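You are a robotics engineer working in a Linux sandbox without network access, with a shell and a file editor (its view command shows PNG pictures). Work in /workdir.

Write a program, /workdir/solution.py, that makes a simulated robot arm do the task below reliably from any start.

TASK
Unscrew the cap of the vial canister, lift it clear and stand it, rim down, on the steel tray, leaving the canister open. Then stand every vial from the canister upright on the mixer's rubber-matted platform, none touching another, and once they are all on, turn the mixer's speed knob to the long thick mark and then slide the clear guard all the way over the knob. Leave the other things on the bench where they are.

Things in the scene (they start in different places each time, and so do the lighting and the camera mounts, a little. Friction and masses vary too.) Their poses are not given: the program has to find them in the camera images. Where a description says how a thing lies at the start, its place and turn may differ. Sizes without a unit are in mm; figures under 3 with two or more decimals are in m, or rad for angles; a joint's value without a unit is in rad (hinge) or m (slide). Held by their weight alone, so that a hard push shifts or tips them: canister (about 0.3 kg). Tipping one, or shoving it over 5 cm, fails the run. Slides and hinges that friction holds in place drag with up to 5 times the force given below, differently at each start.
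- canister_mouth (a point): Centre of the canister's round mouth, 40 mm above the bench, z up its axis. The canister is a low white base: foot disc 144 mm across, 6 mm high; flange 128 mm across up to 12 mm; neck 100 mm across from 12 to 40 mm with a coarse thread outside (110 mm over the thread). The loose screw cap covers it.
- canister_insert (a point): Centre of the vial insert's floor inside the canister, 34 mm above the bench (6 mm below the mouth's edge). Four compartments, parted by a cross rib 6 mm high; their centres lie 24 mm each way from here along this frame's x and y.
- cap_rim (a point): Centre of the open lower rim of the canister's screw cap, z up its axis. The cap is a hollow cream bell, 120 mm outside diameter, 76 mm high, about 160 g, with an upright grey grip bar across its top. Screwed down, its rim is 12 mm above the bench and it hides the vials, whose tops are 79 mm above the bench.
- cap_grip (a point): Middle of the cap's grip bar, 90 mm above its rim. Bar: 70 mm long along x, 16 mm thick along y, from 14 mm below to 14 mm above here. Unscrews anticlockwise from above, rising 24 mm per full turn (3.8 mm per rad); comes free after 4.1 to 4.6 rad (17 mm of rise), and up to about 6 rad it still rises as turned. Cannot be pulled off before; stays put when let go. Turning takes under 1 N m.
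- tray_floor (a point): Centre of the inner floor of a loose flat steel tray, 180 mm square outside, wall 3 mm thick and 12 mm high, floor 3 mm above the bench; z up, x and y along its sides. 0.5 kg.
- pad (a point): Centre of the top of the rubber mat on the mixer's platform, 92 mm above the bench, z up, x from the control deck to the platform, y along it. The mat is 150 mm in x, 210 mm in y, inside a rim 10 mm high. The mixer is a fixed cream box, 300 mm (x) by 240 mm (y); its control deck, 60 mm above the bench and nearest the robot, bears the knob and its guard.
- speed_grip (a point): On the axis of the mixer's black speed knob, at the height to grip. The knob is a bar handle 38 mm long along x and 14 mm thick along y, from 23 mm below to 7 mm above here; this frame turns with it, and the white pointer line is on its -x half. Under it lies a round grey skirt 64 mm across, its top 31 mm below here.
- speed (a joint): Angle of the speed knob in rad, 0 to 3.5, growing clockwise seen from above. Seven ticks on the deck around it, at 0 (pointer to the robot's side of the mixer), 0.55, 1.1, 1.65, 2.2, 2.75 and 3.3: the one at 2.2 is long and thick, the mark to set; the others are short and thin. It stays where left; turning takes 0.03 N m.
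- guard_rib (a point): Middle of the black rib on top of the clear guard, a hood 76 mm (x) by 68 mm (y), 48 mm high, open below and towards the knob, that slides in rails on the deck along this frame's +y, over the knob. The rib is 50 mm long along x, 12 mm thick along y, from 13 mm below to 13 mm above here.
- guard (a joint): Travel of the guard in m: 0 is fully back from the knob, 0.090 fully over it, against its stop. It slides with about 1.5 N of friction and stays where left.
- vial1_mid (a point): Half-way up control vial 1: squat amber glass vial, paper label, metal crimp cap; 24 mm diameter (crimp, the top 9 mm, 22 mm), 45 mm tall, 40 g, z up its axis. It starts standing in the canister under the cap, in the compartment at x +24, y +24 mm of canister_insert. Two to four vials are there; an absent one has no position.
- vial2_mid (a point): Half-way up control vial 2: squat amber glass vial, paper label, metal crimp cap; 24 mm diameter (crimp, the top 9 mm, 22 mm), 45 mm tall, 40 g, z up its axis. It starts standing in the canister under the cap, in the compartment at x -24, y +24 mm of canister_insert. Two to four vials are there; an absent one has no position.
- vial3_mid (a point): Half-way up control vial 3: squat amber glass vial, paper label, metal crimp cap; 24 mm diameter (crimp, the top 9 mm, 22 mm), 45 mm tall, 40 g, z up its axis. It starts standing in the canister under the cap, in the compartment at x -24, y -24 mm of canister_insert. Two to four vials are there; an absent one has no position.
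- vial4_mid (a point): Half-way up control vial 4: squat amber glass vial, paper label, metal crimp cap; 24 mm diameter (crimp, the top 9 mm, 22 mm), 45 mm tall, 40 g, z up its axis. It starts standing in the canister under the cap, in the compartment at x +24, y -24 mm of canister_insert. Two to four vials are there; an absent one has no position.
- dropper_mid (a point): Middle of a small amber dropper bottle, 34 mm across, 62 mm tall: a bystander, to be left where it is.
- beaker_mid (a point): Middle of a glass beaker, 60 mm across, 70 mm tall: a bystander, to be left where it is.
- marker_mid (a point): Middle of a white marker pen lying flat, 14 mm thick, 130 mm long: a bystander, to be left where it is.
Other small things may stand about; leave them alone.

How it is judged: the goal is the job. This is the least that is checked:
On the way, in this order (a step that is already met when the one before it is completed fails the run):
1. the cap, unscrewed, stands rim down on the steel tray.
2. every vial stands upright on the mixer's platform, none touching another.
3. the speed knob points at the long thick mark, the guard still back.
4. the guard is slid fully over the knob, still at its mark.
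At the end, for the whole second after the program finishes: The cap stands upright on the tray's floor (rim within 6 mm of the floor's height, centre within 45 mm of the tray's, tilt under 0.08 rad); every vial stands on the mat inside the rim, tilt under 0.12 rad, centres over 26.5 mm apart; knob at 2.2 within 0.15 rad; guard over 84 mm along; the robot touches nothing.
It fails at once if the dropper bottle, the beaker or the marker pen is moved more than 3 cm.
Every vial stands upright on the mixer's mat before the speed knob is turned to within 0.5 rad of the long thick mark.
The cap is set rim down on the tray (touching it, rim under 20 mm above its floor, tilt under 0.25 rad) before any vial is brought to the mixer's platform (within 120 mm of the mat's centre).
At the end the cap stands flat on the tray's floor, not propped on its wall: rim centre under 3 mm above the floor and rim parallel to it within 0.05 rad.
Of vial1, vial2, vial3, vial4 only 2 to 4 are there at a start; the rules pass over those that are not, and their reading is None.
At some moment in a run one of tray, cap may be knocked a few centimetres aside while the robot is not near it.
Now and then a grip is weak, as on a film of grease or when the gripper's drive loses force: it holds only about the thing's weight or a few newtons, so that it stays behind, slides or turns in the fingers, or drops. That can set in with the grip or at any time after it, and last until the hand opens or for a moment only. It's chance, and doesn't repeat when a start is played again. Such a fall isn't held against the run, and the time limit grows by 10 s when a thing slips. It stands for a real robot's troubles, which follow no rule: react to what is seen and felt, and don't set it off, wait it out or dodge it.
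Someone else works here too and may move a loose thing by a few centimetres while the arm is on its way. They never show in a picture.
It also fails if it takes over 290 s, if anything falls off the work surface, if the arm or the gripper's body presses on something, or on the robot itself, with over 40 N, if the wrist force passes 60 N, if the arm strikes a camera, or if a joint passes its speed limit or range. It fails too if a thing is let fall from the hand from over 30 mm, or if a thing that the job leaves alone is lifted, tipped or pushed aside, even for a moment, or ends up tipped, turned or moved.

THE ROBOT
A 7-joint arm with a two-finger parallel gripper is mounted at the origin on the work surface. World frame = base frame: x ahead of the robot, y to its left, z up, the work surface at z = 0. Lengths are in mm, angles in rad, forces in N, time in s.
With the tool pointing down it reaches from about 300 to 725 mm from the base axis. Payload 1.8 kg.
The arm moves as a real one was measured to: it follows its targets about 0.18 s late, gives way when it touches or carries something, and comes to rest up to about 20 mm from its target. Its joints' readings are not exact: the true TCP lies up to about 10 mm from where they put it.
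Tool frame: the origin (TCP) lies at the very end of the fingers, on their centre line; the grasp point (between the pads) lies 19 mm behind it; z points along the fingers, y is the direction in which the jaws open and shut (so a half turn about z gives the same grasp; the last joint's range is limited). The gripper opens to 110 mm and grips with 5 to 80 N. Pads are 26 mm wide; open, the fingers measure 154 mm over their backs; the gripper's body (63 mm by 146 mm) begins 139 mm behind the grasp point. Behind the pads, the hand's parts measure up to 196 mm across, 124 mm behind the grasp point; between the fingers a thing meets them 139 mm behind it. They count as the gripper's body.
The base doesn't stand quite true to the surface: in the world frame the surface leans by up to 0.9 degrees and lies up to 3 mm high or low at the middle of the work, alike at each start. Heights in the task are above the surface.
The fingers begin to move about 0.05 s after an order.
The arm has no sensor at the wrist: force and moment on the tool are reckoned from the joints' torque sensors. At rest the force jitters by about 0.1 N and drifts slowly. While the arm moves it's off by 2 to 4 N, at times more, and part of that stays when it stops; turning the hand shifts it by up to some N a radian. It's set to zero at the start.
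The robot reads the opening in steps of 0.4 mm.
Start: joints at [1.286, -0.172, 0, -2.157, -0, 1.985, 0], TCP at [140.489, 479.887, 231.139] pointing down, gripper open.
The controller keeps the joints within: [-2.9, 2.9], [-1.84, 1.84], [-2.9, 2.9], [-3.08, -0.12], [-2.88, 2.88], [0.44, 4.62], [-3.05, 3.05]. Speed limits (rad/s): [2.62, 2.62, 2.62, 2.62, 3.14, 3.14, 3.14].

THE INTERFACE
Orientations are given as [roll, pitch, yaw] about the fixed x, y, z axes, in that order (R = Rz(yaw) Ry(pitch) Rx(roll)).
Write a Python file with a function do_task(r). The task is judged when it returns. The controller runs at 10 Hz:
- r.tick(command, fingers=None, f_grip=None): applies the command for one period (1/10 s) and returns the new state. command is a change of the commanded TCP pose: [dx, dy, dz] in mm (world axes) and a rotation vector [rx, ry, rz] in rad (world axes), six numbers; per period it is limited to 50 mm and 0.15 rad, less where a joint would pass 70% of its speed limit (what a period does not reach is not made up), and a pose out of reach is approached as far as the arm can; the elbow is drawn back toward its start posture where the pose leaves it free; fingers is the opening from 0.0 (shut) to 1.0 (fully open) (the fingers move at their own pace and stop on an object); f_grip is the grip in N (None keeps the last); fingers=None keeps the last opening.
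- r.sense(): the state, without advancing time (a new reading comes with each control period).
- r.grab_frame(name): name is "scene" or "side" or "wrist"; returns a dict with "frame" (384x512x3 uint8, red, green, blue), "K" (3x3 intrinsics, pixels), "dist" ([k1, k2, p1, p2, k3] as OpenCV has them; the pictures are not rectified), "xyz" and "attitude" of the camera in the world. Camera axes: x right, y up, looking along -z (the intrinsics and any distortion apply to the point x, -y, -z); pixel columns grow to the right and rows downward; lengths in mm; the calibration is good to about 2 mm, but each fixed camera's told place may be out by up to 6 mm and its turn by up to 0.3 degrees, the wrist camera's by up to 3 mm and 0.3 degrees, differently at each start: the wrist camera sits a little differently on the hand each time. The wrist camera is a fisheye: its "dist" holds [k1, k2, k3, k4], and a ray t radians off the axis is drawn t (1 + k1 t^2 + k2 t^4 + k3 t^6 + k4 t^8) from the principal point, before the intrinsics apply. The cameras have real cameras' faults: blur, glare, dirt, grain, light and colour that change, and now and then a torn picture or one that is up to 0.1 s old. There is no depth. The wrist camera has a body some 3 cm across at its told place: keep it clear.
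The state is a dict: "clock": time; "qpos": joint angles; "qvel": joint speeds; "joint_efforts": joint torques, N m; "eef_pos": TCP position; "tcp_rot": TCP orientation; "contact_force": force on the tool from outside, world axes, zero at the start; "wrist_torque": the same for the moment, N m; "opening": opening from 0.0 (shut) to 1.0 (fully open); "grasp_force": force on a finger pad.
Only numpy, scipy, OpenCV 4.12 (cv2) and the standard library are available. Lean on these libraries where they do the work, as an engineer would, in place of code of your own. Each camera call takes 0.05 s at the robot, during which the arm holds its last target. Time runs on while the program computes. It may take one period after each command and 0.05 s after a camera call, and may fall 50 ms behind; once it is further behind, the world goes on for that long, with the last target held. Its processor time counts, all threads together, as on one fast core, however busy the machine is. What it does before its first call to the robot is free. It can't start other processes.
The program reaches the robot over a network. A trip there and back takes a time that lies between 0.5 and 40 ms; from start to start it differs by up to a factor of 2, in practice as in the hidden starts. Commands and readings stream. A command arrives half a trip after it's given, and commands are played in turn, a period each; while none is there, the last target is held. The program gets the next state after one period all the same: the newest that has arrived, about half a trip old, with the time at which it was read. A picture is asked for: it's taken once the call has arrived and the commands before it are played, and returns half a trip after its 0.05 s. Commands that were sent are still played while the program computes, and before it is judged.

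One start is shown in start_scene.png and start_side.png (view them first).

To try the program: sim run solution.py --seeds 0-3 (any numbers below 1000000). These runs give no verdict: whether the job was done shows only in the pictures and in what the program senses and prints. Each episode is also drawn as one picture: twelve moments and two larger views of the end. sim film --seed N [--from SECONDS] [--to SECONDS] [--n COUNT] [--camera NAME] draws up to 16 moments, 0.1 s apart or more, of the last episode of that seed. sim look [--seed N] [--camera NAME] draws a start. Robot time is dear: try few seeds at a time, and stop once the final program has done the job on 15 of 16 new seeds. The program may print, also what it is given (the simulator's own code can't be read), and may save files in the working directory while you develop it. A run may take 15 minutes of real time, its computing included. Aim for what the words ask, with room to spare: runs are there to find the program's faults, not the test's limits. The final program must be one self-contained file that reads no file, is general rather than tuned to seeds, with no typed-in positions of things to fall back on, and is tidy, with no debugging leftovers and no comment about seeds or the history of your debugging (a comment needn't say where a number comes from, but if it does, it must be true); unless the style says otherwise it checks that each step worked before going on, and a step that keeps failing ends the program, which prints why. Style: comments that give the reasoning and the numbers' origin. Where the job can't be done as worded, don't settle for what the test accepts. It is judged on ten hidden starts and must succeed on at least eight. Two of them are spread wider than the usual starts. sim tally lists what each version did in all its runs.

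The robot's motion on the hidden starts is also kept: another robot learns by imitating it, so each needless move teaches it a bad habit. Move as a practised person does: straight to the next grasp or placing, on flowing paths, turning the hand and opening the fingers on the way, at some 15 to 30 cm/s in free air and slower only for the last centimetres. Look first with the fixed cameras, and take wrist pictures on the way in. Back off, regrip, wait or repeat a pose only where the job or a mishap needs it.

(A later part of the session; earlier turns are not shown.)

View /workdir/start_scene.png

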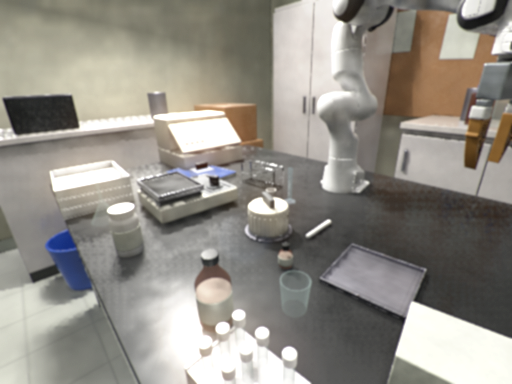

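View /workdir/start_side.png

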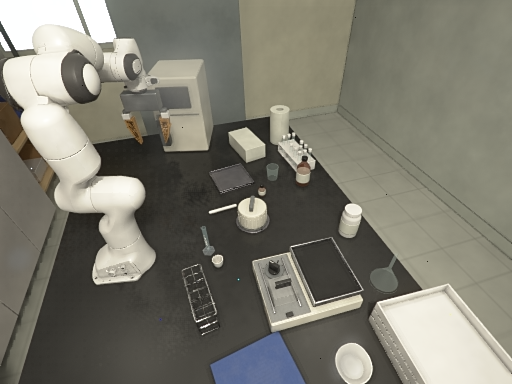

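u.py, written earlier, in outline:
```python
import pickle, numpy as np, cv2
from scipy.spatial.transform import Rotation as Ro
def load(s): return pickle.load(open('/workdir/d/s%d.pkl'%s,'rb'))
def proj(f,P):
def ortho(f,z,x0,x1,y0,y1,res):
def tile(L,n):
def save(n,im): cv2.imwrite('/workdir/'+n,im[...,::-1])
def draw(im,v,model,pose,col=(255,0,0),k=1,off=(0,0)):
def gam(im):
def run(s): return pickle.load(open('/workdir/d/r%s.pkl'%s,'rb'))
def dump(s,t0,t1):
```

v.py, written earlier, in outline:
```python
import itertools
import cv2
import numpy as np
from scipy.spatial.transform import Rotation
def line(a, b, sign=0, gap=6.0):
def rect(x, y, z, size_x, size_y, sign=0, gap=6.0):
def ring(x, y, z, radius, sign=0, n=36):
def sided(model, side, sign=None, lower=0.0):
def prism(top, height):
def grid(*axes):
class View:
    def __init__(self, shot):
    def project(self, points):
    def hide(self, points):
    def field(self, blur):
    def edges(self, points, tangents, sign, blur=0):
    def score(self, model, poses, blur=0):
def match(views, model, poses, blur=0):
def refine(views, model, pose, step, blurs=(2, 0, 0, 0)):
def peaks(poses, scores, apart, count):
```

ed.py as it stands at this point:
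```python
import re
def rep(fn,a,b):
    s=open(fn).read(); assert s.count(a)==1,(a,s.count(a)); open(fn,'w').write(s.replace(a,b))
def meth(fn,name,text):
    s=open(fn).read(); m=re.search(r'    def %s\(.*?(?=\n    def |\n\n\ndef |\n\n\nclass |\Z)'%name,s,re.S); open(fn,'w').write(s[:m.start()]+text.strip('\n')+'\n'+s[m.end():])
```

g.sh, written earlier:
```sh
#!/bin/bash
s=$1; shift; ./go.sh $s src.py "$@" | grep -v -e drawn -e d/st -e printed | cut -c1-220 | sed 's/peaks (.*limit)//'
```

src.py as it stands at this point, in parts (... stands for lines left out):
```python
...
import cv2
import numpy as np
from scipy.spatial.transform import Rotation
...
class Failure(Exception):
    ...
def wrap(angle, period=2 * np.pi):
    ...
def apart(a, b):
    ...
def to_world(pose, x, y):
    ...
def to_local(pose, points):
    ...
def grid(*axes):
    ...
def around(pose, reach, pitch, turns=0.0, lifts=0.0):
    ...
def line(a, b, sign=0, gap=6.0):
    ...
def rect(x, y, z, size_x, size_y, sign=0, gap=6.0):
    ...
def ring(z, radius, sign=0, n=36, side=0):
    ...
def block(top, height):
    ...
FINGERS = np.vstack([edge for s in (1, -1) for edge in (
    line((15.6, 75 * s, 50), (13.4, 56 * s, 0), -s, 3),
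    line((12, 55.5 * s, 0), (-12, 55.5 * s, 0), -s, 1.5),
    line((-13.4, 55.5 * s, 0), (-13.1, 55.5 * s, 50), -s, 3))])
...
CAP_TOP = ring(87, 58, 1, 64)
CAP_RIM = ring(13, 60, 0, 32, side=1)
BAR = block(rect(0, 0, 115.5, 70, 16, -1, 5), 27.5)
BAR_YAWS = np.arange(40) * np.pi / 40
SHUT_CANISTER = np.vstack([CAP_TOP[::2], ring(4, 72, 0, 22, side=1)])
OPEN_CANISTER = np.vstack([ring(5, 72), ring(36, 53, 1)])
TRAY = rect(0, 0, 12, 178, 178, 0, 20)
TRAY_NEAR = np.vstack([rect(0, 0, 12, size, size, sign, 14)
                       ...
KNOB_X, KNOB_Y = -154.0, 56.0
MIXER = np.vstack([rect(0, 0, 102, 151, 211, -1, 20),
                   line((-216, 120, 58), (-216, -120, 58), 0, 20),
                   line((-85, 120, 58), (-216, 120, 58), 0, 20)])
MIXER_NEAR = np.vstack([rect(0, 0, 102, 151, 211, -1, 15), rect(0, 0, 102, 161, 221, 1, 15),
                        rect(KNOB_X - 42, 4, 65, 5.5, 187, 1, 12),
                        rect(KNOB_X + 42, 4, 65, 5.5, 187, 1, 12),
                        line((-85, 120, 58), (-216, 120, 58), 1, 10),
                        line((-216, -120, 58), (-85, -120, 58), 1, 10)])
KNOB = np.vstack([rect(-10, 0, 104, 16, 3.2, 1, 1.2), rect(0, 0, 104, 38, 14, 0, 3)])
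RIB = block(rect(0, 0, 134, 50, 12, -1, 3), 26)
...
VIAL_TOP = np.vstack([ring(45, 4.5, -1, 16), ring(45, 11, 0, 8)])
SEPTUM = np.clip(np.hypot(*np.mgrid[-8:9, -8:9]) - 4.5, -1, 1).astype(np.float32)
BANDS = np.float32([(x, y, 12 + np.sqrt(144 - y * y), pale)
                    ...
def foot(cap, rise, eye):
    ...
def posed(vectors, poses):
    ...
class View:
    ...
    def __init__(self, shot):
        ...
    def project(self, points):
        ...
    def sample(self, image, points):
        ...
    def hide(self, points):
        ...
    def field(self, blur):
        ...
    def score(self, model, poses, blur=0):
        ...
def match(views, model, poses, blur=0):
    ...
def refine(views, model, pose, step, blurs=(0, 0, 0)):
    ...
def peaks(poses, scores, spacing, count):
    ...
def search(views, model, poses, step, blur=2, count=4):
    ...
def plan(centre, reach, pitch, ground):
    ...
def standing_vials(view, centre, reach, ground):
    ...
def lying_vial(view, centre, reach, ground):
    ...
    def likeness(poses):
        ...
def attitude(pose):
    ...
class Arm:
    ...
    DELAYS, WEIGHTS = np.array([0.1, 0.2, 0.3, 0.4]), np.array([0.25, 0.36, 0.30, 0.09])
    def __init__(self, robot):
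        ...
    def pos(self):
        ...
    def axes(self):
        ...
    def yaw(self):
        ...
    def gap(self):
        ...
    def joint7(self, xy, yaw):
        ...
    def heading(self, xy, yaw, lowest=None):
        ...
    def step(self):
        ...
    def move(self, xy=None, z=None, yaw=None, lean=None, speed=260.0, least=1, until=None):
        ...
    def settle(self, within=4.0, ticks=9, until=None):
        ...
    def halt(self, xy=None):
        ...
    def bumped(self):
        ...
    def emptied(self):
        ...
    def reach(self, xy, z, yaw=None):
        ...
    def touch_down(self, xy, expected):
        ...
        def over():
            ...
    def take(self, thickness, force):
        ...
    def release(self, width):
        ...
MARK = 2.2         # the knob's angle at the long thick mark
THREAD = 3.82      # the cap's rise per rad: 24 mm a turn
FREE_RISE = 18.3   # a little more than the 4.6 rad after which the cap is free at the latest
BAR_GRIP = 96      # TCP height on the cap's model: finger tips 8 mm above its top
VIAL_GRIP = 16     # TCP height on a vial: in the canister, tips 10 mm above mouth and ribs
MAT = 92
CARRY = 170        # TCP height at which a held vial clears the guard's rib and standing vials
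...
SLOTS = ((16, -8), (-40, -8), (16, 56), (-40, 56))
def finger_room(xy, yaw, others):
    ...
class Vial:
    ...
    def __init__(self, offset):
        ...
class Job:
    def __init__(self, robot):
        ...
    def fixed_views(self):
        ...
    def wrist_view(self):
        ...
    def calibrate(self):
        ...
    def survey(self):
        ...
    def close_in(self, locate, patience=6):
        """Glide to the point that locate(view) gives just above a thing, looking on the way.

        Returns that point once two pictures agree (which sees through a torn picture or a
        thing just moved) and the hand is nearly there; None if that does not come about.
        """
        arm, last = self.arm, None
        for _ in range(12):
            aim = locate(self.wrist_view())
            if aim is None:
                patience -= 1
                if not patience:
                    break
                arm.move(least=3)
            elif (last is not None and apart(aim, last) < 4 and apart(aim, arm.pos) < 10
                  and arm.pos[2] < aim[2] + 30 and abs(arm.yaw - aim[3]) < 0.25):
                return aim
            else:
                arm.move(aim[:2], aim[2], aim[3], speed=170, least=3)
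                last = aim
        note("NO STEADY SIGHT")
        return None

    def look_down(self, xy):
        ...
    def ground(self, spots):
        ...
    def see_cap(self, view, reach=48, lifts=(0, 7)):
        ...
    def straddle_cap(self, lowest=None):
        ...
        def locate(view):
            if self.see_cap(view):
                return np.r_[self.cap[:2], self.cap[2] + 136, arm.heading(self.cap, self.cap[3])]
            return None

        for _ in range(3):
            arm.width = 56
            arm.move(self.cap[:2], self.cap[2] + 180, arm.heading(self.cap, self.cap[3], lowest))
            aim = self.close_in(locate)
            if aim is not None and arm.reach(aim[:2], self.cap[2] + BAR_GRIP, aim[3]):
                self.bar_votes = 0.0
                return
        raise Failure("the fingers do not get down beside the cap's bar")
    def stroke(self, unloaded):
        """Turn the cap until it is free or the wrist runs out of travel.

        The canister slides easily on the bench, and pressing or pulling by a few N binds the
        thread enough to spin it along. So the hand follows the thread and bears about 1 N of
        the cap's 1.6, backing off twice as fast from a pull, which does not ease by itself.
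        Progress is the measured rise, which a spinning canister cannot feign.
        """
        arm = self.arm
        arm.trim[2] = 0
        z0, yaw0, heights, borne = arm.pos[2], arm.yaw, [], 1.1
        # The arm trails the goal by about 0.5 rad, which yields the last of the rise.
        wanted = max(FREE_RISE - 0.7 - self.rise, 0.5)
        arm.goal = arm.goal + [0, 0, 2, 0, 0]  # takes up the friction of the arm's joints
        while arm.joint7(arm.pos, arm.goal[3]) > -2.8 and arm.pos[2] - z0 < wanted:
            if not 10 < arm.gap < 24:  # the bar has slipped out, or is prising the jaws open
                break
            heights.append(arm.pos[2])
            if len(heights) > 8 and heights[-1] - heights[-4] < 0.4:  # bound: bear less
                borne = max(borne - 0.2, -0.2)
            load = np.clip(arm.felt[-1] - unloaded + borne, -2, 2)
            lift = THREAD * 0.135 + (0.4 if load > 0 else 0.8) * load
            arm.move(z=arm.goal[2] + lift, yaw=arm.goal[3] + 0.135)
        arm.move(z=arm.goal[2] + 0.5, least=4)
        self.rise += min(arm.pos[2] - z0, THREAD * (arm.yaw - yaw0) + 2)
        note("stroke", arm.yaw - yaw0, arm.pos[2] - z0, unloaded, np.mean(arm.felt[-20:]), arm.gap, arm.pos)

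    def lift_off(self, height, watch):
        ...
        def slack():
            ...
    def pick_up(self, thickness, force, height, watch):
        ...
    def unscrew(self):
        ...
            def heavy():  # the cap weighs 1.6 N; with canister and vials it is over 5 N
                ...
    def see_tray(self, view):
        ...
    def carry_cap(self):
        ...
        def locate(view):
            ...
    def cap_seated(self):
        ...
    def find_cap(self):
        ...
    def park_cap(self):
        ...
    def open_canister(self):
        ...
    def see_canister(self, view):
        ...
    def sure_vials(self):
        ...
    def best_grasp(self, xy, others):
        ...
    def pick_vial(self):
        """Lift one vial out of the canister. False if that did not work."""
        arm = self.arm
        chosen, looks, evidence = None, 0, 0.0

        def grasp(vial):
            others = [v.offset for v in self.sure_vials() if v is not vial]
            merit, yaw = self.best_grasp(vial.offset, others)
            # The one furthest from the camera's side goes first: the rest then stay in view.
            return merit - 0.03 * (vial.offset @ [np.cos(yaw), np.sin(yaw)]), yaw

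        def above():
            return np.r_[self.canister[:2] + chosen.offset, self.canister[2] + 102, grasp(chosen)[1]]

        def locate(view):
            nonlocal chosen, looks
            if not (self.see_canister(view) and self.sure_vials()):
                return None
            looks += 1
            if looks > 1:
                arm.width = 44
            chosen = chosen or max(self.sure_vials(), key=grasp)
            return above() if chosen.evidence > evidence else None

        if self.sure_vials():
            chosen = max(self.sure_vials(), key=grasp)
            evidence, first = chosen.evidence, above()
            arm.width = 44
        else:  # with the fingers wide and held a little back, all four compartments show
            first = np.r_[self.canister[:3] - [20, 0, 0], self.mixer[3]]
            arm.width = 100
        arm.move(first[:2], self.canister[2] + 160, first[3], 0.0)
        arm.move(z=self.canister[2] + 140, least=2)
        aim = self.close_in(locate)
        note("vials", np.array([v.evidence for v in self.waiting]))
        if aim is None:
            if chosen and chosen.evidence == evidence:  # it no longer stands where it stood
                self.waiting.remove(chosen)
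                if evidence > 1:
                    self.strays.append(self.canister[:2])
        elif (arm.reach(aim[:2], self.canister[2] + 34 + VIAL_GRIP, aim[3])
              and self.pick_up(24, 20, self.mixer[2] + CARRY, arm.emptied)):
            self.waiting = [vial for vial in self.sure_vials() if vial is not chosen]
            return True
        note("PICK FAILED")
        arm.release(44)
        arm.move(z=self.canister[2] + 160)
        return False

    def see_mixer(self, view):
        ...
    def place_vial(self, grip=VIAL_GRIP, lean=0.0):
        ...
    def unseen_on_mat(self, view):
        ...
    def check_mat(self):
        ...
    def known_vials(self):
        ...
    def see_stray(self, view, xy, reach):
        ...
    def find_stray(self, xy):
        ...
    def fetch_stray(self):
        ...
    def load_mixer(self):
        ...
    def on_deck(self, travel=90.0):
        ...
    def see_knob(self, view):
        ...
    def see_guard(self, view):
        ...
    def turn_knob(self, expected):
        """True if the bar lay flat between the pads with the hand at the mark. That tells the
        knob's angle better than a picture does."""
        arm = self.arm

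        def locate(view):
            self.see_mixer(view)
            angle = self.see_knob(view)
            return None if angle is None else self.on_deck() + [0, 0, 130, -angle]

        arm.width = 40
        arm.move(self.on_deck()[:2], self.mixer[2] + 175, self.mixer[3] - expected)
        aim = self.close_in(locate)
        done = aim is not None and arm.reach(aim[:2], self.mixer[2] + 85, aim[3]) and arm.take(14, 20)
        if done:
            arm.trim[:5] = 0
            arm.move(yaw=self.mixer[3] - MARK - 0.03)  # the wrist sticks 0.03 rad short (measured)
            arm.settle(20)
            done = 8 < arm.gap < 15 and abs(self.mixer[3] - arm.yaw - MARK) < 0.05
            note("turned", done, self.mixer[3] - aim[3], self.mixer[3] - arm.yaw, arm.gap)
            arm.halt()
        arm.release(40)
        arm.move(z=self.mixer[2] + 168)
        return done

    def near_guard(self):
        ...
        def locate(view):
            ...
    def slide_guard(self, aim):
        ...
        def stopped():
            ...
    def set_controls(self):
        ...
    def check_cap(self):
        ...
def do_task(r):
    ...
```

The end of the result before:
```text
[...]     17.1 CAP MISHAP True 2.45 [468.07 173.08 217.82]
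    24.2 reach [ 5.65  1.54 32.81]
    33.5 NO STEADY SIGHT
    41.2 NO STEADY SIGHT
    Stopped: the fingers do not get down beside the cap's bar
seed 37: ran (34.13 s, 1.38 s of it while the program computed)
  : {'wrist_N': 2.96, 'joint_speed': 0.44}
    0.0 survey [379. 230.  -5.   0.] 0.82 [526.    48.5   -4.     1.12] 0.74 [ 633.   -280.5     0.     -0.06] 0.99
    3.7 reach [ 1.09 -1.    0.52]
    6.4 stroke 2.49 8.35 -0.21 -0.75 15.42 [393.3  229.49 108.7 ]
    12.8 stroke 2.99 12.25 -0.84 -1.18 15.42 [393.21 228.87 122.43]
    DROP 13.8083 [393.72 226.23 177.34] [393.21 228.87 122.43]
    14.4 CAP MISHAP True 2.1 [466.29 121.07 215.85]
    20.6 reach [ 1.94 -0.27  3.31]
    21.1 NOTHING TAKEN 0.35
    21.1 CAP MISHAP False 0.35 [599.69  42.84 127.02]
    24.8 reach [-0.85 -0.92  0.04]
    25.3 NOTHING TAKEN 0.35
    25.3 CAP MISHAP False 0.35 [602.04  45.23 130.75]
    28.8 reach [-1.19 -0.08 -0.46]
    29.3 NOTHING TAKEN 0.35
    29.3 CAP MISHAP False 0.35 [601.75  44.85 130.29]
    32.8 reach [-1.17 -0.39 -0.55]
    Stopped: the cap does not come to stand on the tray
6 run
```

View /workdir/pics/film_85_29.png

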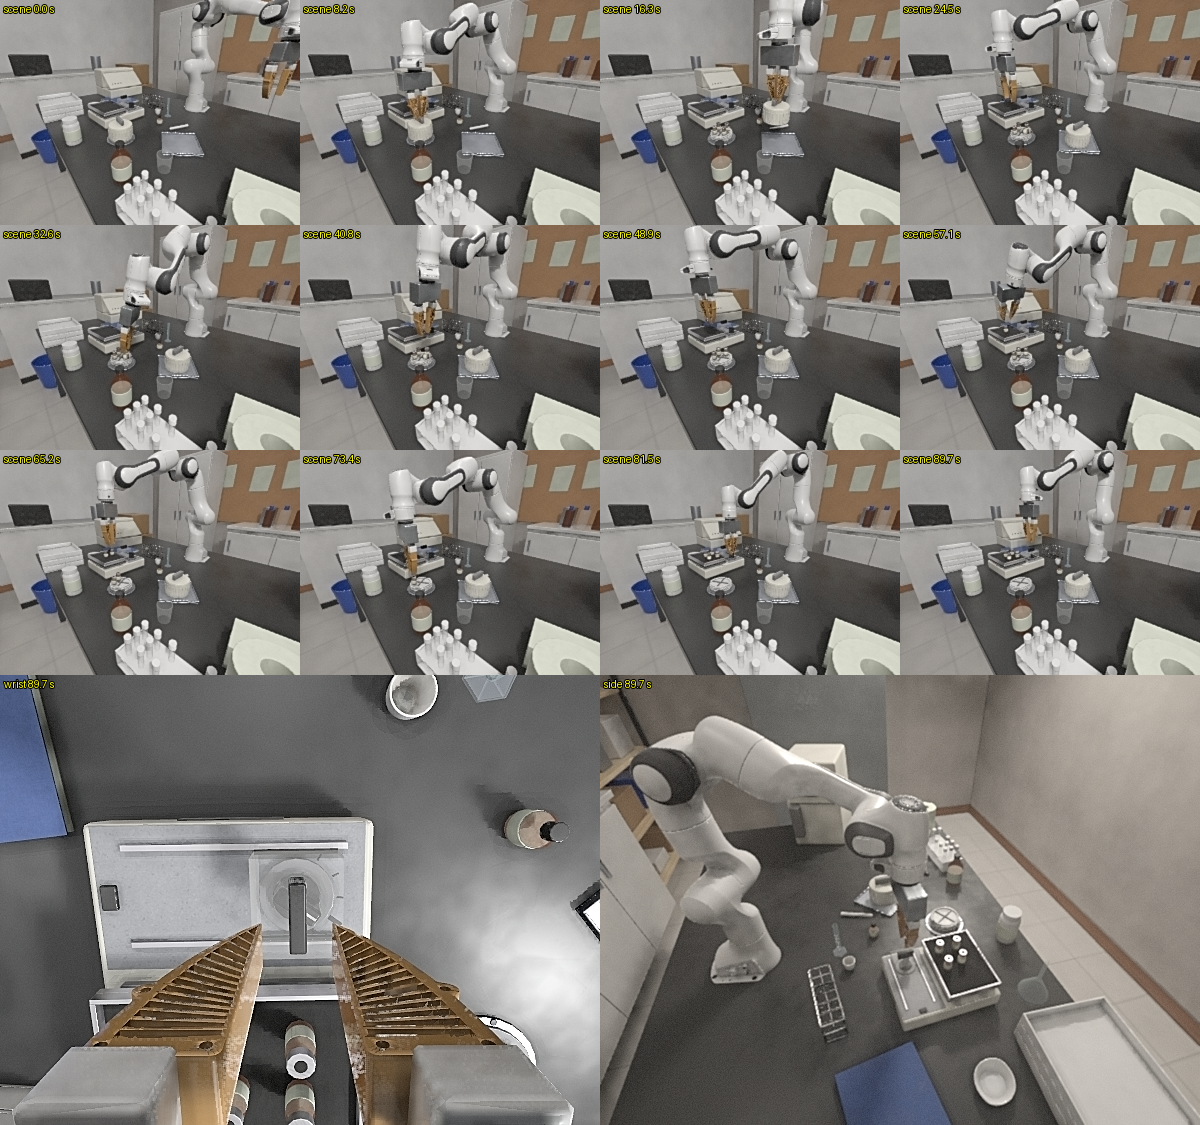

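```bash
cd /workdir; python - <<'E'
from u import *
from v import View
L=[]
for s,t in ((32,24.8),(33,16.7),(34,16.9),(35,17.7),(36,17.1),(37,14.4)):
  log,fr,fits=run(s)
  for n,k,x,m,p,sc in [f for f in fits if f[0]=='cap' and fr[f[1]]['s']['clock']>t][:4]:
    im=gam(fr[k]['frame']);v=View(fr[k]);v.xyz=x;draw(im,v,m,p);cv2.putText(im,'%d %s %.2f'%(s,p.round(0),sc),(3,14),0,.5,(0,255,0));L.append(im[:320])
save('a.png',tile(L,4))
E
sim tally | tail -40
```

View /workdir/a.png

```text
versions 1-2: 26 runs
version 3, p1.py: 1 runs, on seeds 0; peak wrist force 1 N, highest fall 0 mm, largest shift of a thing to be left alone 0 mm
version 4, dev.py: 4 runs, on seeds 0-2,5; peak wrist force 9 N, highest fall 2 mm, largest shift of a thing to be left alone 463 mm
version 5, dev.py: 3 runs, on seeds 0-1,5; peak wrist force 17 N, highest fall 0 mm, largest shift of a thing to be left alone 14 mm
version 6, dev.py: 2 runs, on seeds 0-1; peak wrist force 23 N, highest fall 0 mm, largest shift of a thing to be left alone 8 mm
version 7, dev.py: 3 runs, on seeds 0-1,5; peak wrist force 5 N, highest fall 0 mm, largest shift of a thing to be left alone 5 mm
version 8, dev.py: 4 runs, on seeds 0-3; peak wrist force 16 N, highest fall 0 mm, largest shift of a thing to be left alone 7 mm
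version 9, dev.py: 8 runs, on seeds 3-10; peak wrist force 10 N, highest fall 127 mm, largest shift of a thing to be left alone 9 mm
version 10, dev.py: 16 runs, on seeds 11-26; peak wrist force 14 N, highest fall 1 mm, largest shift of a thing to be left alone 68 mm
version 11, dev.py: 8 runs, on seeds 11-12,17,23-27; peak wrist force 14 N, highest fall 0 mm, largest shift of a thing to be left alone 85 mm
version 12, dev.py: 4 runs, on seeds 17,23-24,27; peak wrist force 60 N, highest fall 119 mm, largest shift of a thing to be left alone 13 mm
version 13, dev.py: 6 runs, on seeds 24,27-31; peak wrist force 26 N, highest fall 115 mm, largest shift of a thing to be left alone 22 mm
version 14, dev.py: 6 runs, on seeds 32-37; peak wrist force 14 N, highest fall 83 mm, largest shift of a thing to be left alone 49 mm
The program as it stands hasn't run.
```

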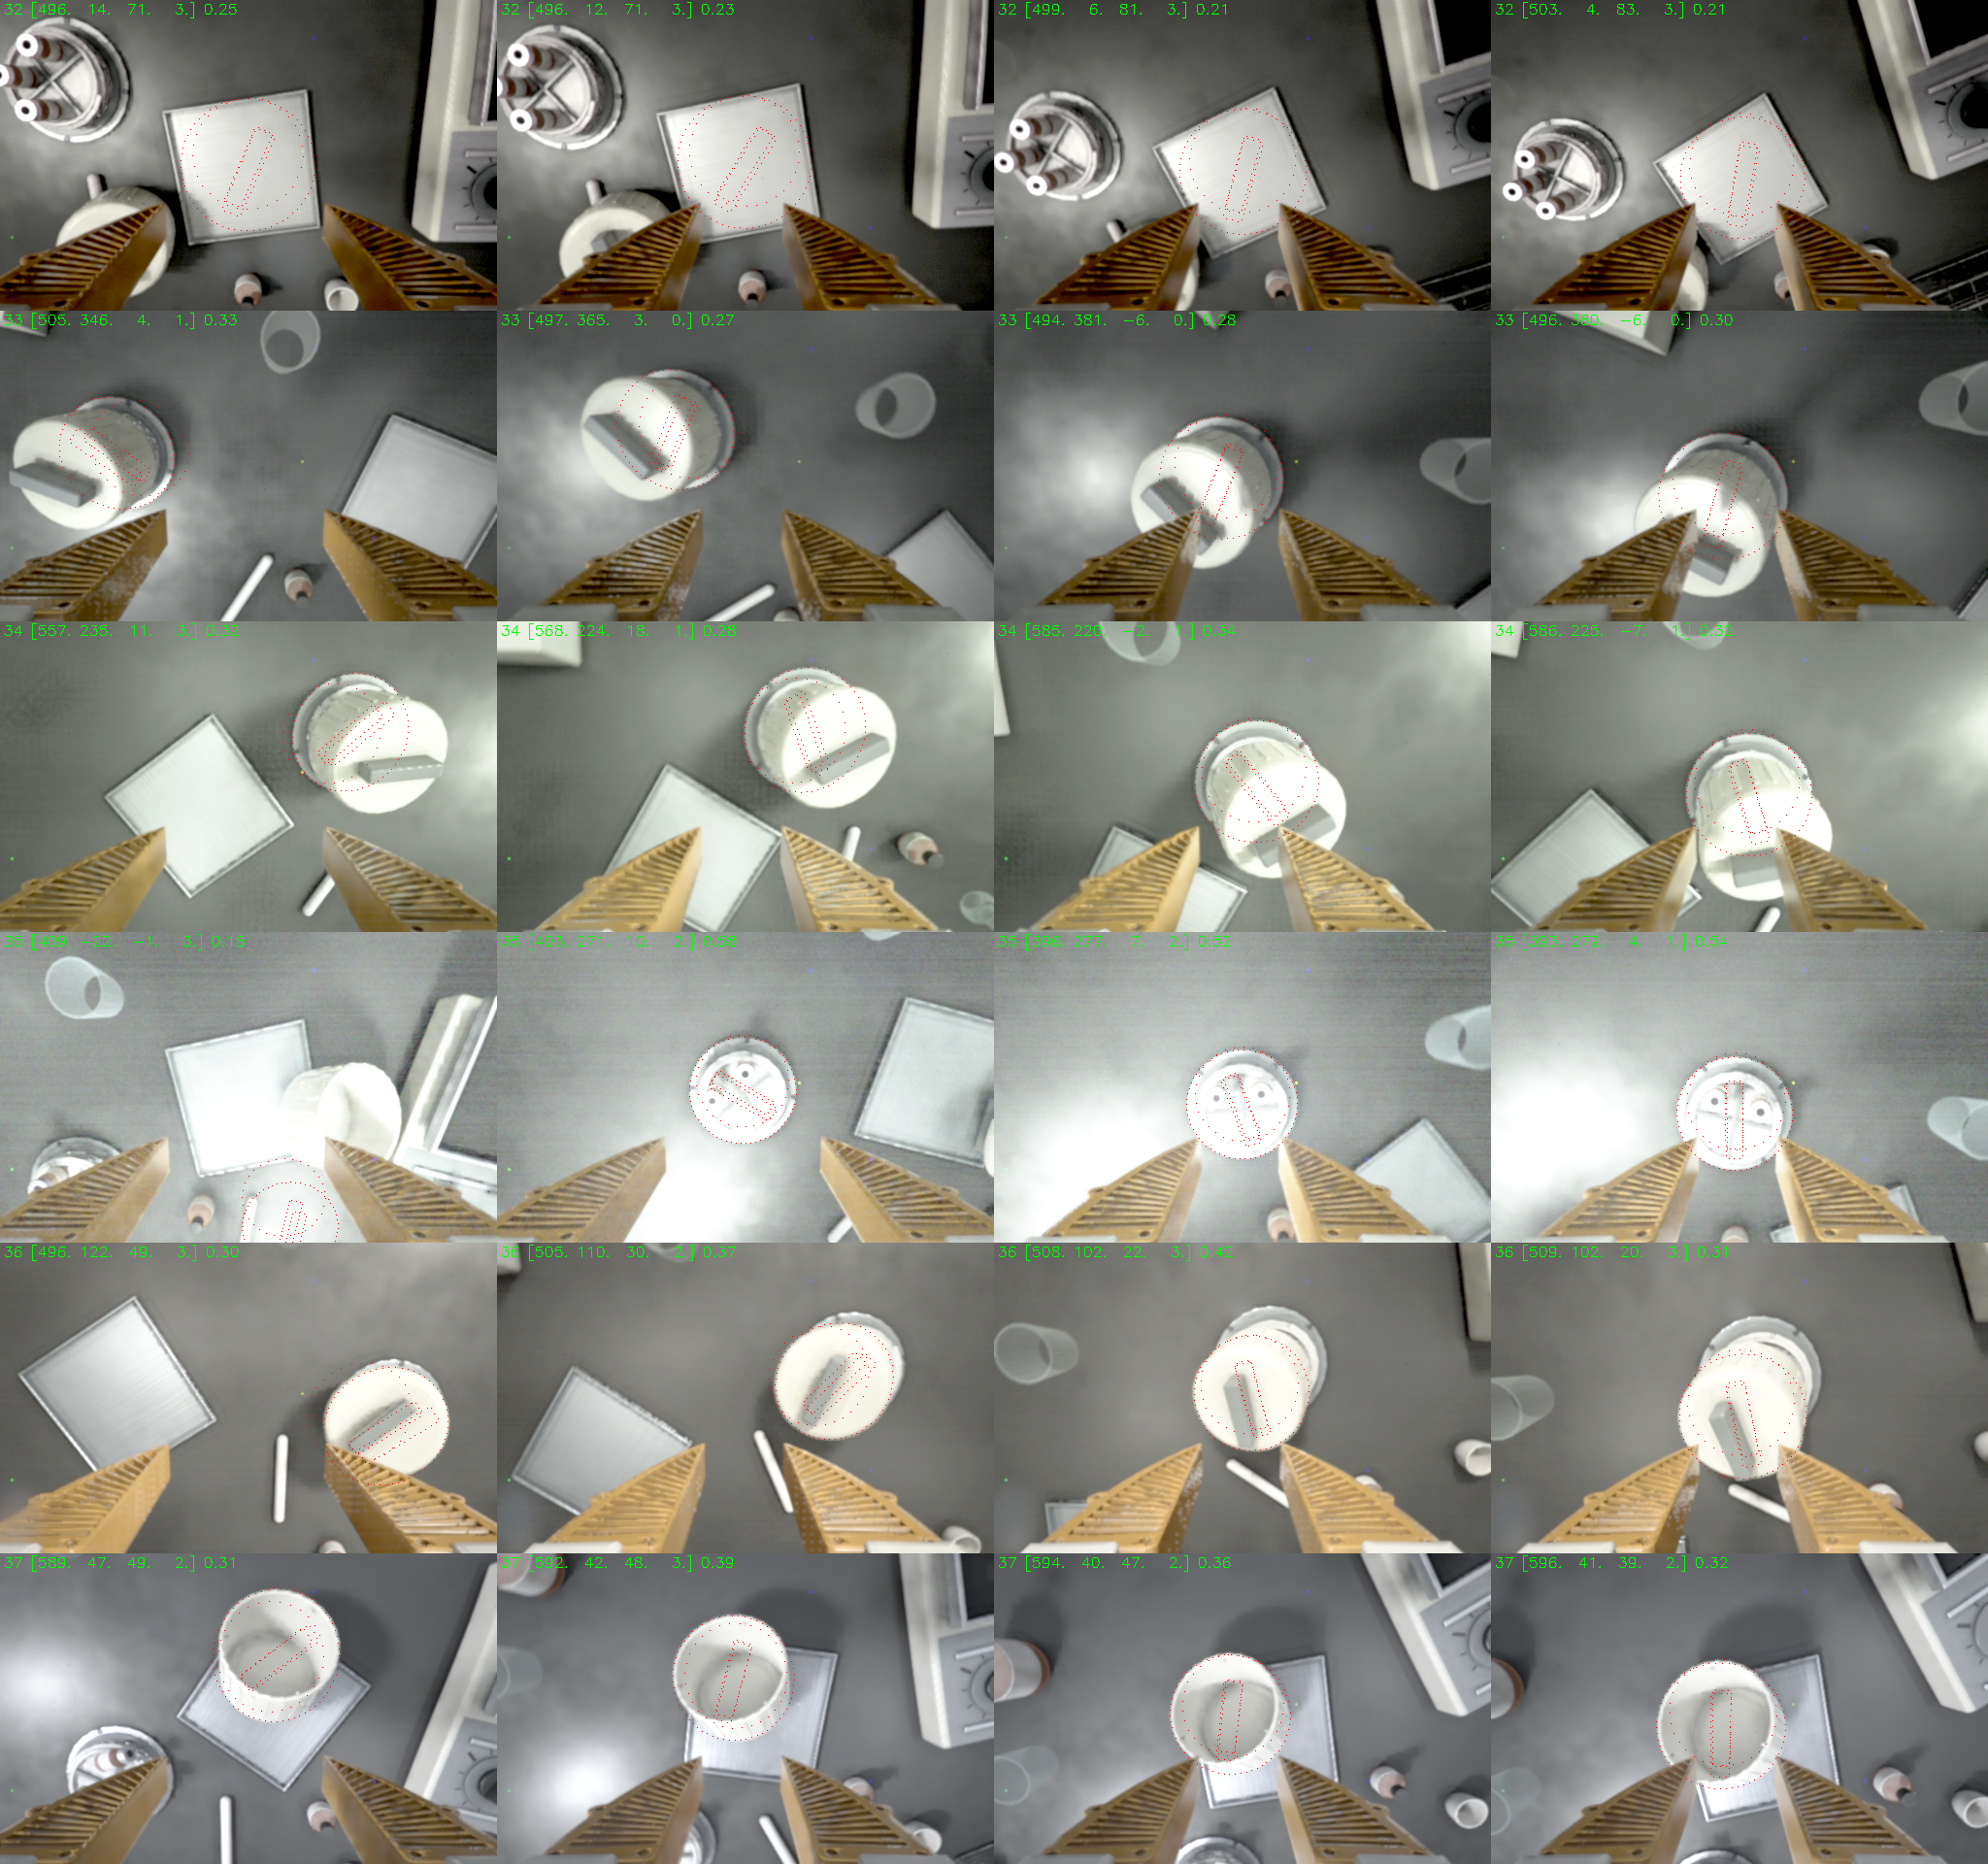

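```bash
cd /workdir; mk(){ cat > hook3.py <<E
_st=Job.stroke
def _s(self,u):
    $2
    _st(self,u); a=self.arm; a.halt(); a.release(100); self.cap=np.r_[a.pos[:2],self.canister[2]+self.rise,a.yaw]; self.see_cap(self.wrist_view(),12,0)
    note('ecc',np.array(to_local(np.r_[a.pos,a.yaw],self.cap)),self.cap-self.canister); raise Failure('x')
Job.stroke=_s
_un=Job.unscrew
def _u(self):
    $1
    return _un(self)
Job.unscrew=_u
E
echo "== $1 / $2"; ./g.sh 17,32,36 hook3.py | grep -e stroke -e ecc -e Trace -e Error; }
mk pass pass; mk "self.arm.move(least=14)" pass; mk "self.arm.move(least=14)" "self.arm.trim[:5]=0"
```

```text
== pass / pass
    8.8 stroke 4.11 4.66 0.58 0.56 15.42 [625.46  16.71 108.56]
    9.2 ecc [-3.   -0.28] [ 2.6  -0.83  1.66  1.  ]
    9.0 stroke 4.36 5.24 0.22 -1.1 15.42 [554.44 237.97  99.49]
    9.4 ecc [ 0.14 -0.77] [-1.11 -0.31  3.49 -1.89]
    8.9 stroke 3.84 6.85 0.06 -0.27 15.42 [506.24  75.01 107.47]
    9.4 ecc [-7.03  1.05] [6.91 0.09 2.97 0.74]
== self.arm.move(least=14) / pass
    10.1 stroke 4.08 7.61 0.68 -0.81 15.42 [623.09  15.6  112.8 ]
    10.5 ecc [-2.09 -0.06] [ 0.15 -1.89  3.98  0.95]
    10.4 stroke 4.37 10.7 0.11 -1.23 15.42 [553.28 237.68 107.95]
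    10.8 ecc [ 0.64 -0.84] [-2.18 -0.84  9.2  -1.87]
    10.4 stroke 3.84 11.01 0.11 -0.98 15.42 [502.78  74.73 115.06]
    10.9 ecc [-2.87  0.97] [0.6  0.29 5.51 0.73]
== self.arm.move(least=14) / self.arm.trim[:5]=0
    10.1 stroke 4.09 14.35 0.79 -0.23 15.42 [628.45  19.02 118.91]
    10.4 ecc [-3.07 -0.06] [6.22 1.24 7.97 0.98]
    10.4 stroke 4.37 15.37 0.1 -0.71 15.42 [558.58 243.29 113.12]
    10.8 ecc [-3.4  -2.11] [ 6.5   6.32 11.87 -1.9 ]
    10.5 stroke 3.84 12.18 0.12 -0.65 15.42 [508.93  75.62 116.61]
    11.0 ecc [-4.17  0.26] [7.1  1.08 5.93 0.73]
```

```bash
cd /workdir; mk(){ cat > hook3.py <<E
_st=Job.stroke
def _s(self,u):
    $2
    p=self.arm.pos;_st(self,u); a=self.arm; a.halt(); a.release(100); self.cap=np.r_[a.pos[:2],self.canister[2]+self.rise,a.yaw]; self.see_cap(self.wrist_view(),12,0)
    note('ecc',np.array(to_local(np.r_[a.pos,a.yaw],self.cap)),self.cap-self.canister,p[:2]-self.canister[:2]); raise Failure('x')
Job.stroke=_s
_un=Job.unscrew
def _u(self):
    $1
    return _un(self)
Job.unscrew=_u
E
echo "== $1 / $2"; ./g.sh 17,32,36 hook3.py | grep -e stroke -e ecc -e Trace -e Error; }
python -c "
from u import *
dump(36,4.4,10.5)" | cut -c1-75
mk "self.arm.trim[:5]=0" pass; mk "self.arm.move(least=14)" "self.arm.trim[3:5]=0"; mk "self.arm.move(least=14)" "self.arm.trim[:2]=0"
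```

```text
4.48 [505.5  73.5 142.4] [-0.  -0.  -0.9] F [-1.7  2.5  0.1] Mz 0.09 gap 56
4.58 [507.9  74.  136.8] [ 0.  -0.  -0.9] F [-2.1  3.1  0.3] Mz 0.11 gap 56
4.68 [510.   74.5 128.4] [ 0.  -0.  -0.9] F [-1.6  1.8 -0.3] Mz 0.09 gap 56
4.78 [510.8  74.6 118.7] [-0.   -0.   -0.91] F [-2.1  2.2  0.4] Mz 0.11 gap
4.88 [510.6  74.5 110.2] [-0.01 -0.   -0.91] F [-1.1  1.9  0.8] Mz 0.06 gap
4.98 [510.   74.3 104.8] [-0.01 -0.   -0.91] F [-1.4  1.7 -0. ] Mz 0.06 gap
5.08 [509.4  74.1 102.7] [-0.01 -0.   -0.91] F [-1.6  1.5  0.6] Mz 0.09 gap
5.18 [509.3  74.  102.4] [-0.01 -0.   -0.91] F [-1.7  1.4  0.8] Mz 0.10 gap
5.28 [509.5  73.9 102.4] [-0.01 -0.   -0.91] F [-1.9  1.4  1. ] Mz 0.10 gap
5.38 [509.6  73.9 102.1] [-0.01 -0.   -0.91] F [-1.8  2.   1.1] Mz 0.10 gap
5.48 [509.5  73.9 101.7] [-0.01 -0.   -0.91] F [-1.9  1.6  0.6] Mz 0.11 gap
5.58 [509.3  73.8 101.2] [-0.01 -0.   -0.9 ] F [-2.4  1.7  0.8] Mz 0.11 gap
5.68 [509.1  73.8 100.7] [-0.01  0.   -0.9 ] F [-2.5  1.9  0.4] Mz 0.12 gap
5.78 [508.8  73.8 100.5] [-0.01  0.   -0.9 ] F [-2.2  1.7 -0. ] Mz 0.12 gap
5.88 [508.3  73.8 100.8] [-0.   0.  -0.9] F [-2.2  2.3 -0.3] Mz 0.11 gap 56
5.98 [507.7  73.8 101.3] [-0.   0.  -0.9] F [-1.7  2.5 -0.7] Mz 0.09 gap 56
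6.08 [507.2  73.9 102.1] [-0.   0.  -0.9] F [-1.8  2.3 -0.4] Mz 0.10 gap 56
6.18 [506.6  73.9 102.9] [-0.    0.   -0.89] F [-1.5  2.7  0.1] Mz 0.09 gap
6.28 [506.2  74.  103.5] [-0.    0.   -0.89] F [-1.3  3.1 -0. ] Mz 0.08 gap
6.38 [505.7  74.  104. ] [ 0.    0.   -0.89] F [-1.2  3.1 -0.1] Mz 0.07 gap
6.48 [505.4  74.  104.3] [ 0.    0.   -0.89] F [-1.8  2.9  0.4] Mz 0.11 gap
6.58 [505.1  74.  104.5] [ 0.    0.   -0.89] F [-1.6  3.   0.1] Mz 0.09 gap
6.68 [505.   74.  104.5] [ 0.    0.   -0.89] F [-1.7  3.1 -0. ] Mz 0.10 gap
6.78 [504.9  74.  104.5] [ 0.    0.   -0.89] F [-1.8  3.   0.1] Mz 0.10 gap
6.88 [504.9  74.  104.5] [ 0.    0.   -0.89] F [-1.6  3.   0.1] Mz 0.11 gap
6.98 [504.9  74.  104.5] [ 0.    0.   -0.89] F [-1.7  2.9  0.2] Mz 0.10 gap
7.08 [505.   74.  104.4] [ 0.    0.   -0.89] F [-1.8  3.   0. ] Mz 0.11 gap
7.18 [505.   74.  104.4] [ 0.    0.   -0.89] F [-1.9  3.2  0. ] Mz 0.10 gap
7.28 [505.   74.  104.4] [ 0.    0.   -0.89] F [-1.9  3.1 -0.1] Mz 0.10 gap
7.38 [505.   74.1 104.4] [ 0.    0.   -0.89] F [-1.6  2.8  0. ] Mz 0.07 gap
7.48 [505.   74.1 104.5] [ 0.    0.   -0.86] F [-1.1  2.4 -0.6] Mz 0.05 gap
7.58 [505.   74.  104.5] [ 0.   0.  -0.8] F [-0.8  1.7 -1.8] Mz 0.03 gap 15
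7.68 [505.1  73.9 104.6] [ 0.    0.   -0.71] F [-1.7  2.4 -1.7] Mz 0.06 gap
7.78 [505.3  73.8 105.1] [ 0.   -0.   -0.59] F [-1.7  2.6 -1.6] Mz 0.05 gap
7.88 [505.7  73.9 105.9] [ 0.   -0.   -0.46] F [-2.1  1.3 -1.6] Mz 0.07 gap
7.98 [505.9  74.  106.4] [ 0.01 -0.   -0.33] F [-2.5  1.4 -2.3] Mz 0.08 gap
8.08 [506.1  74.2 106.9] [ 0.01 -0.   -0.2 ] F [-2.6  1.8 -1.3] Mz 0.04 gap
8.18 [506.2  74.5 107.2] [ 0.01 -0.01 -0.06] F [-2.9  1.2 -1.1] Mz 0.01 gap
8.28 [506.3  75.  107.7] [ 0.01 -0.01  0.07] F [-1.8  1.5 -0.4] Mz -0.06 ga
8.38 [506.5  75.3 108.2] [ 0.01 -0.01  0.21] F [-2.1  0.8 -0.1] Mz -0.04 ga
8.48 [506.6  75.5 108.5] [ 0.01 -0.01  0.34] F [-1.3  1.5 -1.3] Mz -0.09 ga
8.58 [506.7  75.5 108.8] [ 0.   -0.01  0.48] F [-1.1  0.9 -0.9] Mz -0.09 ga
8.68 [506.8  75.5 109. ] [ 0.   -0.01  0.61] F [-2.4  1.8  0.8] Mz -0.14 ga
8.78 [507.   75.5 109.4] [ 0.   -0.01  0.75] F [-2.2  0.2 -0.2] Mz -0.08 ga
8.88 [507.2  75.4 109.9] [-0.   -0.01  0.88] F [-2.2 -0.7 -0.5] Mz -0.03 ga
8.98 [507.5  75.3 110.4] [-0.   -0.01  1.02] F [-1.1  1.5 -1.6] Mz -0.14 ga
9.08 [507.6  75.2 110.8] [-0.01 -0.01  1.15] F [-1.9  0.8 -1.5] Mz -0.11 ga
9.18 [507.9  75.3 111.4] [-0.01 -0.01  1.29] F [-1.4  1.  -1.1] Mz -0.12 ga
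9.28 [508.1  75.3 111.9] [-0.01 -0.01  1.42] F [0.4 0.2 0.1] Mz -0.02 gap 1
9.38 [508.3  75.3 112.3] [-0.01 -0.01  1.56] F [-0.8  0.4  0.5] Mz -0.08 ga
9.48 [508.4  75.3 112.7] [-0.02 -0.01  1.69] F [-1.2  0.9 -0.7] Mz -0.10 ga
9.58 [508.6  75.3 113. ] [-0.02 -0.01  1.83] F [-0.8  0.9 -0.2] Mz -0.10 ga
9.68 [508.7  75.5 113.4] [-0.02 -0.    1.96] F [ 0.3  0.4 -0.6] Mz -0.04 ga
9.78 [508.9  75.5 113.8] [-0.02 -0.    2.1 ] F [-0.2  0.8 -1. ] Mz -0.08 ga
9.88 [509.   75.5 114.1] [-0.02  0.    2.23] F [ 0.3  1.  -1.7] Mz -0.06 ga
9.98 [509.2  75.6 114.5] [-0.02  0.01  2.37] F [-0.2  0.9 -0.5] Mz -0.07 ga
10.08 [509.3  75.6 115. ] [-0.02  0.01  2.5 ] F [-0.6  0.1 -1. ] Mz -0.05 g
10.18 [509.1  75.6 115.5] [-0.02  0.01  2.64] F [ 0.6  1.4 -0.9] Mz -0.00 g
10.28 [509.1  75.6 116. ] [-0.02  0.01  2.77] F [-0.2  1.4 -0.8] Mz -0.01 g
10.38 [509.   75.6 116.3] [-0.02  0.02  2.87] F [ 0.2  1.2 -0.5] Mz 0.02 ga
10.48 [508.9  75.6 116.6] [-0.02  0.02  2.95] F [-0.   1.  -0.9] Mz 0.01 ga
== self.arm.trim[:5]=0 / pass
    8.9 stroke 4.12 2.73 0.93 -0.22 15.42 [625.11  22.14 106.17]
    9.3 ecc [-2.9  -0.78] [ 3.37  5.13 -2.14  0.98] [2.92 0.91]
    9.2 stroke 4.36 3.6 0.25 -0.22 15.42 [555.95 246.28  97.73]
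    9.6 ecc [-3.19 -2.38] [ 2.45  9.67  0.1  -1.9 ] [4.18 3.06]
    9.0 stroke 3.85 7.58 0.18 -0.56 15.42 [512.2   74.68 108.54]
    9.5 ecc [-11.7    1.12] [13.92 -0.33  3.71  0.74] [3.53 0.05]
== self.arm.move(least=14) / self.arm.trim[3:5]=0
    10.2 stroke 4.09 14.31 0.79 -0.26 15.42 [625.2   15.64 119.  ]
    10.6 ecc [-4.79 -0.26] [ 3.65 -2.29  8.43  0.98] [-0.56  0.35]
    10.4 stroke 4.37 8.36 0.13 -0.94 15.42 [555.18 238.03 106.74]
    10.8 ecc [-2.65 -0.4 ] [ 1.81 -0.52  6.23 -1.88] [-0.55  0.14]
    10.3 stroke 3.84 11.72 0.06 -0.99 15.42 [505.61  74.13 115.89]
    10.8 ecc [-6.17 -0.32] [ 4.23 -0.39  5.47  0.74] [-0.48  0.3 ]
== self.arm.move(least=14) / self.arm.trim[:2]=0
    10.2 stroke 4.22 12.65 0.84 -0.09 15.42 [622.43  17.78 117.59]
    10.6 ecc [-1.67  1.2 ] [-0.76  0.54  9.52  1.1 ] [-0.55  0.34]
    10.4 stroke 4.37 12.5 -0.0 -1.15 15.42 [553.47 240.73 110.  ]
    10.8 ecc [-0.85 -0.63] [-0.99  2.43 11.12 -1.87] [-0.47  0.01]
    10.5 stroke 3.84 11.85 0.14 -0.65 15.42 [505.05  77.46 116.15]
    11.0 ecc [-4.25  3.6 ] [3.27 2.81 6.85 0.72] [-0.48  0.29]
```

```bash
cd /workdir; python - <<'E'
from ed import *
f='src.py'
rep(f,"""            if aim is not None and arm.reach(aim[:2], self.cap[2] + BAR_GRIP, aim[3]):
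                self.bar_votes = 0.0
                return
""","""            if aim is None:
                continue
            # Going down, friction in the joints carries the hand 5 mm outwards (measured).
            arm.bias[:2] -= 5 * aim[:2] / np.hypot(*aim[:2])
            if arm.reach(aim[:2], self.cap[2] + BAR_GRIP, aim[3]):
                self.bar_votes = 0.0
                return
""")
rep(f,"""        arm.trim[2] = 0
        z0, yaw0, h""","""        arm.trim[:5] = 0
        z0, yaw0, h""")
E
mk(){ cat > hook3.py <<E
_st=Job.stroke
def _s(self,u):
    $2
    p=self.arm.pos;_st(self,u); a=self.arm; a.halt(); a.release(100); self.cap=np.r_[a.pos[:2],self.canister[2]+self.rise,a.yaw]; self.see_cap(self.wrist_view(),12,0)
    note('ecc',np.array(to_local(np.r_[a.pos,a.yaw],self.cap)),self.cap-self.canister,p[:2]-self.canister[:2]); raise Failure('x')
Job.stroke=_s
_un=Job.unscrew
def _u(self):
    $1
    return _un(self)
Job.unscrew=_u
E
echo "== $1 / $2"; ./g.sh 17,32,36,28 hook3.py | grep -e stroke -e ecc -e Trace -e Error -e reach; }
mk pass pass; python -c "
from u import *
dump(32,3.6,7)" | cut -c1-85;  mk "self.arm.move(least=4);self.arm.settle(1.5)" pass
```

```text
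== pass / pass
    5.2 reach [-3.24  0.17 -0.27]
    9.1 stroke 4.12 3.89 0.74 -0.04 15.42 [624.89  22.12 107.72]
    9.5 ecc [-3.15 -1.1 ] [ 2.77  5.37 -0.98  1.  ] [0.53 1.12]
    4.6 reach [0.37 0.04 1.1 ]
    8.7 stroke 4.38 4.9 0.19 -1.13 15.42 [553.59 243.8  100.85]
    9.1 ecc [-1.92 -0.98] [ 0.05  5.63  2.65 -1.89] [0.6  0.82]
    4.8 reach [0.41 0.04 0.64]
    8.6 stroke 3.84 11.86 -0.05 -1.09 15.42 [510.44  74.92 115.26]
    9.0 ecc [-5.51  1.33] [8.56 0.65 5.36 0.74] [ 0.95 -0.06]
    4.9 reach [ 0.22 -1.45  0.35]
    7.5 stroke 2.32 6.52 0.73 -0.11 15.42 [553.45  32.57 105.84]
    7.9 ecc [-2.42 -1.38] [5.62 6.12 3.52 2.33] [1.34 0.69]
3.62 [553.4 232.8 131.2] [-0.01 -0.01 -1.16] F [-0.7  1.7  0.6] Mz -0.09 gap 56.1/56 
3.81 [555.2 236.2 133.2] [-0.01 -0.   -1.16] F [-1.1  1.6  0.8] Mz -0.14 gap 56.1/56 
3.91 [555.5 237.3 133.8] [-0.   -0.   -1.16] F [-1.1  1.5  0.7] Mz -0.13 gap 56.1/56 
4.01 [555.2 238.2 133.6] [-0.   -0.   -1.16] F [-1.5  1.8  0.3] Mz -0.19 gap 56.1/56 
4.11 [555.4 239.4 132.9] [-0.   -0.   -1.16] F [-1.1  2.6  0.4] Mz -0.16 gap 56.1/56 
4.21 [556.  240.3 129.2] [ 0.    0.   -1.16] F [-1.   2.3  0.9] Mz -0.12 gap 56.1/56 
4.31 [556.4 240.5 121.6] [ 0.    0.   -1.16] F [-0.9  1.5  1.3] Mz -0.11 gap 56.1/56 
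4.41 [556.2 240.2 112. ] [ 0.   -0.   -1.16] F [-1.5  0.7  1.3] Mz -0.18 gap 56.1/56 
4.51 [555.9 239.7 103.6] [-0.   -0.   -1.16] F [-0.9  1.   0.2] Mz -0.13 gap 56.1/56 
4.61 [555.6 239.5  98.2] [-0.   -0.   -1.16] F [-1.6  1.4 -0.9] Mz -0.22 gap 56.1/56 
4.71 [555.5 239.7  96.3] [-0.    0.   -1.16] F [-1.2  1.6 -0.7] Mz -0.15 gap 54.3/0 g
4.81 [555.7 240.   96.2] [-0.    0.   -1.16] F [-1.2  1.8 -0.4] Mz -0.14 gap 23.8/0 g
4.91 [555.9 240.3  96. ] [-0.    0.   -1.16] F [-1.4  1.4 -0. ] Mz -0.13 gap 15.4/0 g
5.01 [555.9 240.3  95.9] [-0.    0.   -1.16] F [-1.4  1.2  2.3] Mz -0.10 gap 15.4/0 g
5.11 [555.8 240.3  96. ] [-0.    0.01 -1.16] F [-1.4  0.8  2.3] Mz -0.11 gap 15.4/0 g
5.21 [555.8 240.5  96. ] [-0.    0.01 -1.16] F [-1.  -0.1  1.6] Mz -0.09 gap 15.4/0 g
5.31 [555.7 240.9  96. ] [-0.    0.01 -1.13] F [-1.2  0.5  1.1] Mz -0.13 gap 15.4/0 g
5.41 [555.4 241.5  96. ] [-0.    0.01 -1.08] F [-2.   0.9  1.3] Mz -0.24 gap 15.4/0 g
5.51 [555.3 241.8  96. ] [-0.    0.01 -0.98] F [-1.6 -0.5  0.4] Mz -0.17 gap 15.4/0 g
5.61 [555.3 241.9  96.2] [ 0.    0.01 -0.86] F [-1.7  0.9  0.9] Mz -0.19 gap 15.4/0 g
5.71 [555.3 242.2  96.8] [ 0.    0.01 -0.73] F [-1.4  0.6 -0.9] Mz -0.06 gap 15.4/0 g
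5.81 [555.5 242.3  97.3] [ 0.01  0.01 -0.6 ] F [-2.2 -0.  -0.1] Mz -0.14 gap 15.4/0 g
5.91 [555.7 242.3  98. ] [ 0.01  0.01 -0.47] F [-1.6 -0.2 -1.3] Mz -0.10 gap 15.4/0 g
6.01 [555.9 242.5  98.7] [ 0.01  0.01 -0.33] F [-1.3  0.8 -2.4] Mz 0.05 gap 15.4/0 gf
6.11 [556.1 242.8  99.3] [ 0.01  0.01 -0.2 ] F [-1.  -0.6 -1.7] Mz -0.07 gap 15.4/0 g
6.21 [556.2 243.1  99.9] [ 0.02  0.01 -0.06] F [-1.6  0.3 -1.4] Mz 0.06 gap 15.4/0 gf
6.31 [556.2 243.5 100.5] [0.02 0.   0.07] F [-3.2  0.6 -0.7] Mz -0.04 gap 15.4/0 gf 6
6.41 [556.1 244.2 101. ] [ 0.02 -0.    0.21] F [-1.3 -0.  -1.1] Mz -0.04 gap 15.4/0 g
6.51 [555.9 244.9 101.1] [ 0.02 -0.    0.34] F [-2.4  0.5 -1.6] Mz 0.03 gap 15.4/0 gf
6.61 [555.7 245.4 101.2] [ 0.02 -0.01  0.48] F [-1.9 -0.2 -3.2] Mz -0.03 gap 15.4/0 g
6.71 [555.6 245.7 101.3] [ 0.02 -0.01  0.62] F [-1.3 -0.8 -3.3] Mz -0.08 gap 15.4/0 g
6.81 [555.5 245.9 101.4] [ 0.02 -0.01  0.75] F [-0.5 -0.3 -4.3] Mz -0.02 gap 15.4/0 g
6.91 [555.4 245.9 101.4] [ 0.02 -0.02  0.89] F [-1.6 -0.7 -3.1] Mz -0.00 gap 15.4/0 g
== self.arm.move(least=4);self.arm.settle(1.5) / pass
    5.0 reach [-3.36  0.16 -0.19]
    10.2 stroke 4.09 17.04 1.02 0.3 15.42 [627.57  19.42 120.9 ]
    10.6 ecc [-3.53  0.58] [ 6.11  0.86 11.29  0.99] [0.17 0.08]
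    4.6 reach [ 0.86 -0.25  0.12]
    10.0 stroke 4.37 5.2 0.18 -0.81 15.42 [554.31 241.07 100.94]
    10.4 ecc [ 0.64 -0.85] [-1.75  2.74  3.2  -1.89] [0.99 2.33]
    4.9 reach [0.47 0.12 0.57]
    9.9 stroke 3.84 8.37 0.23 -0.65 15.42 [508.69  74.3  109.82]
    10.4 ecc [-6.71  1.75] [ 7.97 -0.54  4.    0.73] [1.33 0.15]
    5.0 reach [ 0.04 -0.07  0.5 ]
    8.9 stroke 2.36 4.53 1.51 -0.01 15.42 [550.7   30.58 103.33]
    9.3 ecc [-3.96 -0.94] [4.63 3.46 2.53 2.34] [2.   2.34]
```

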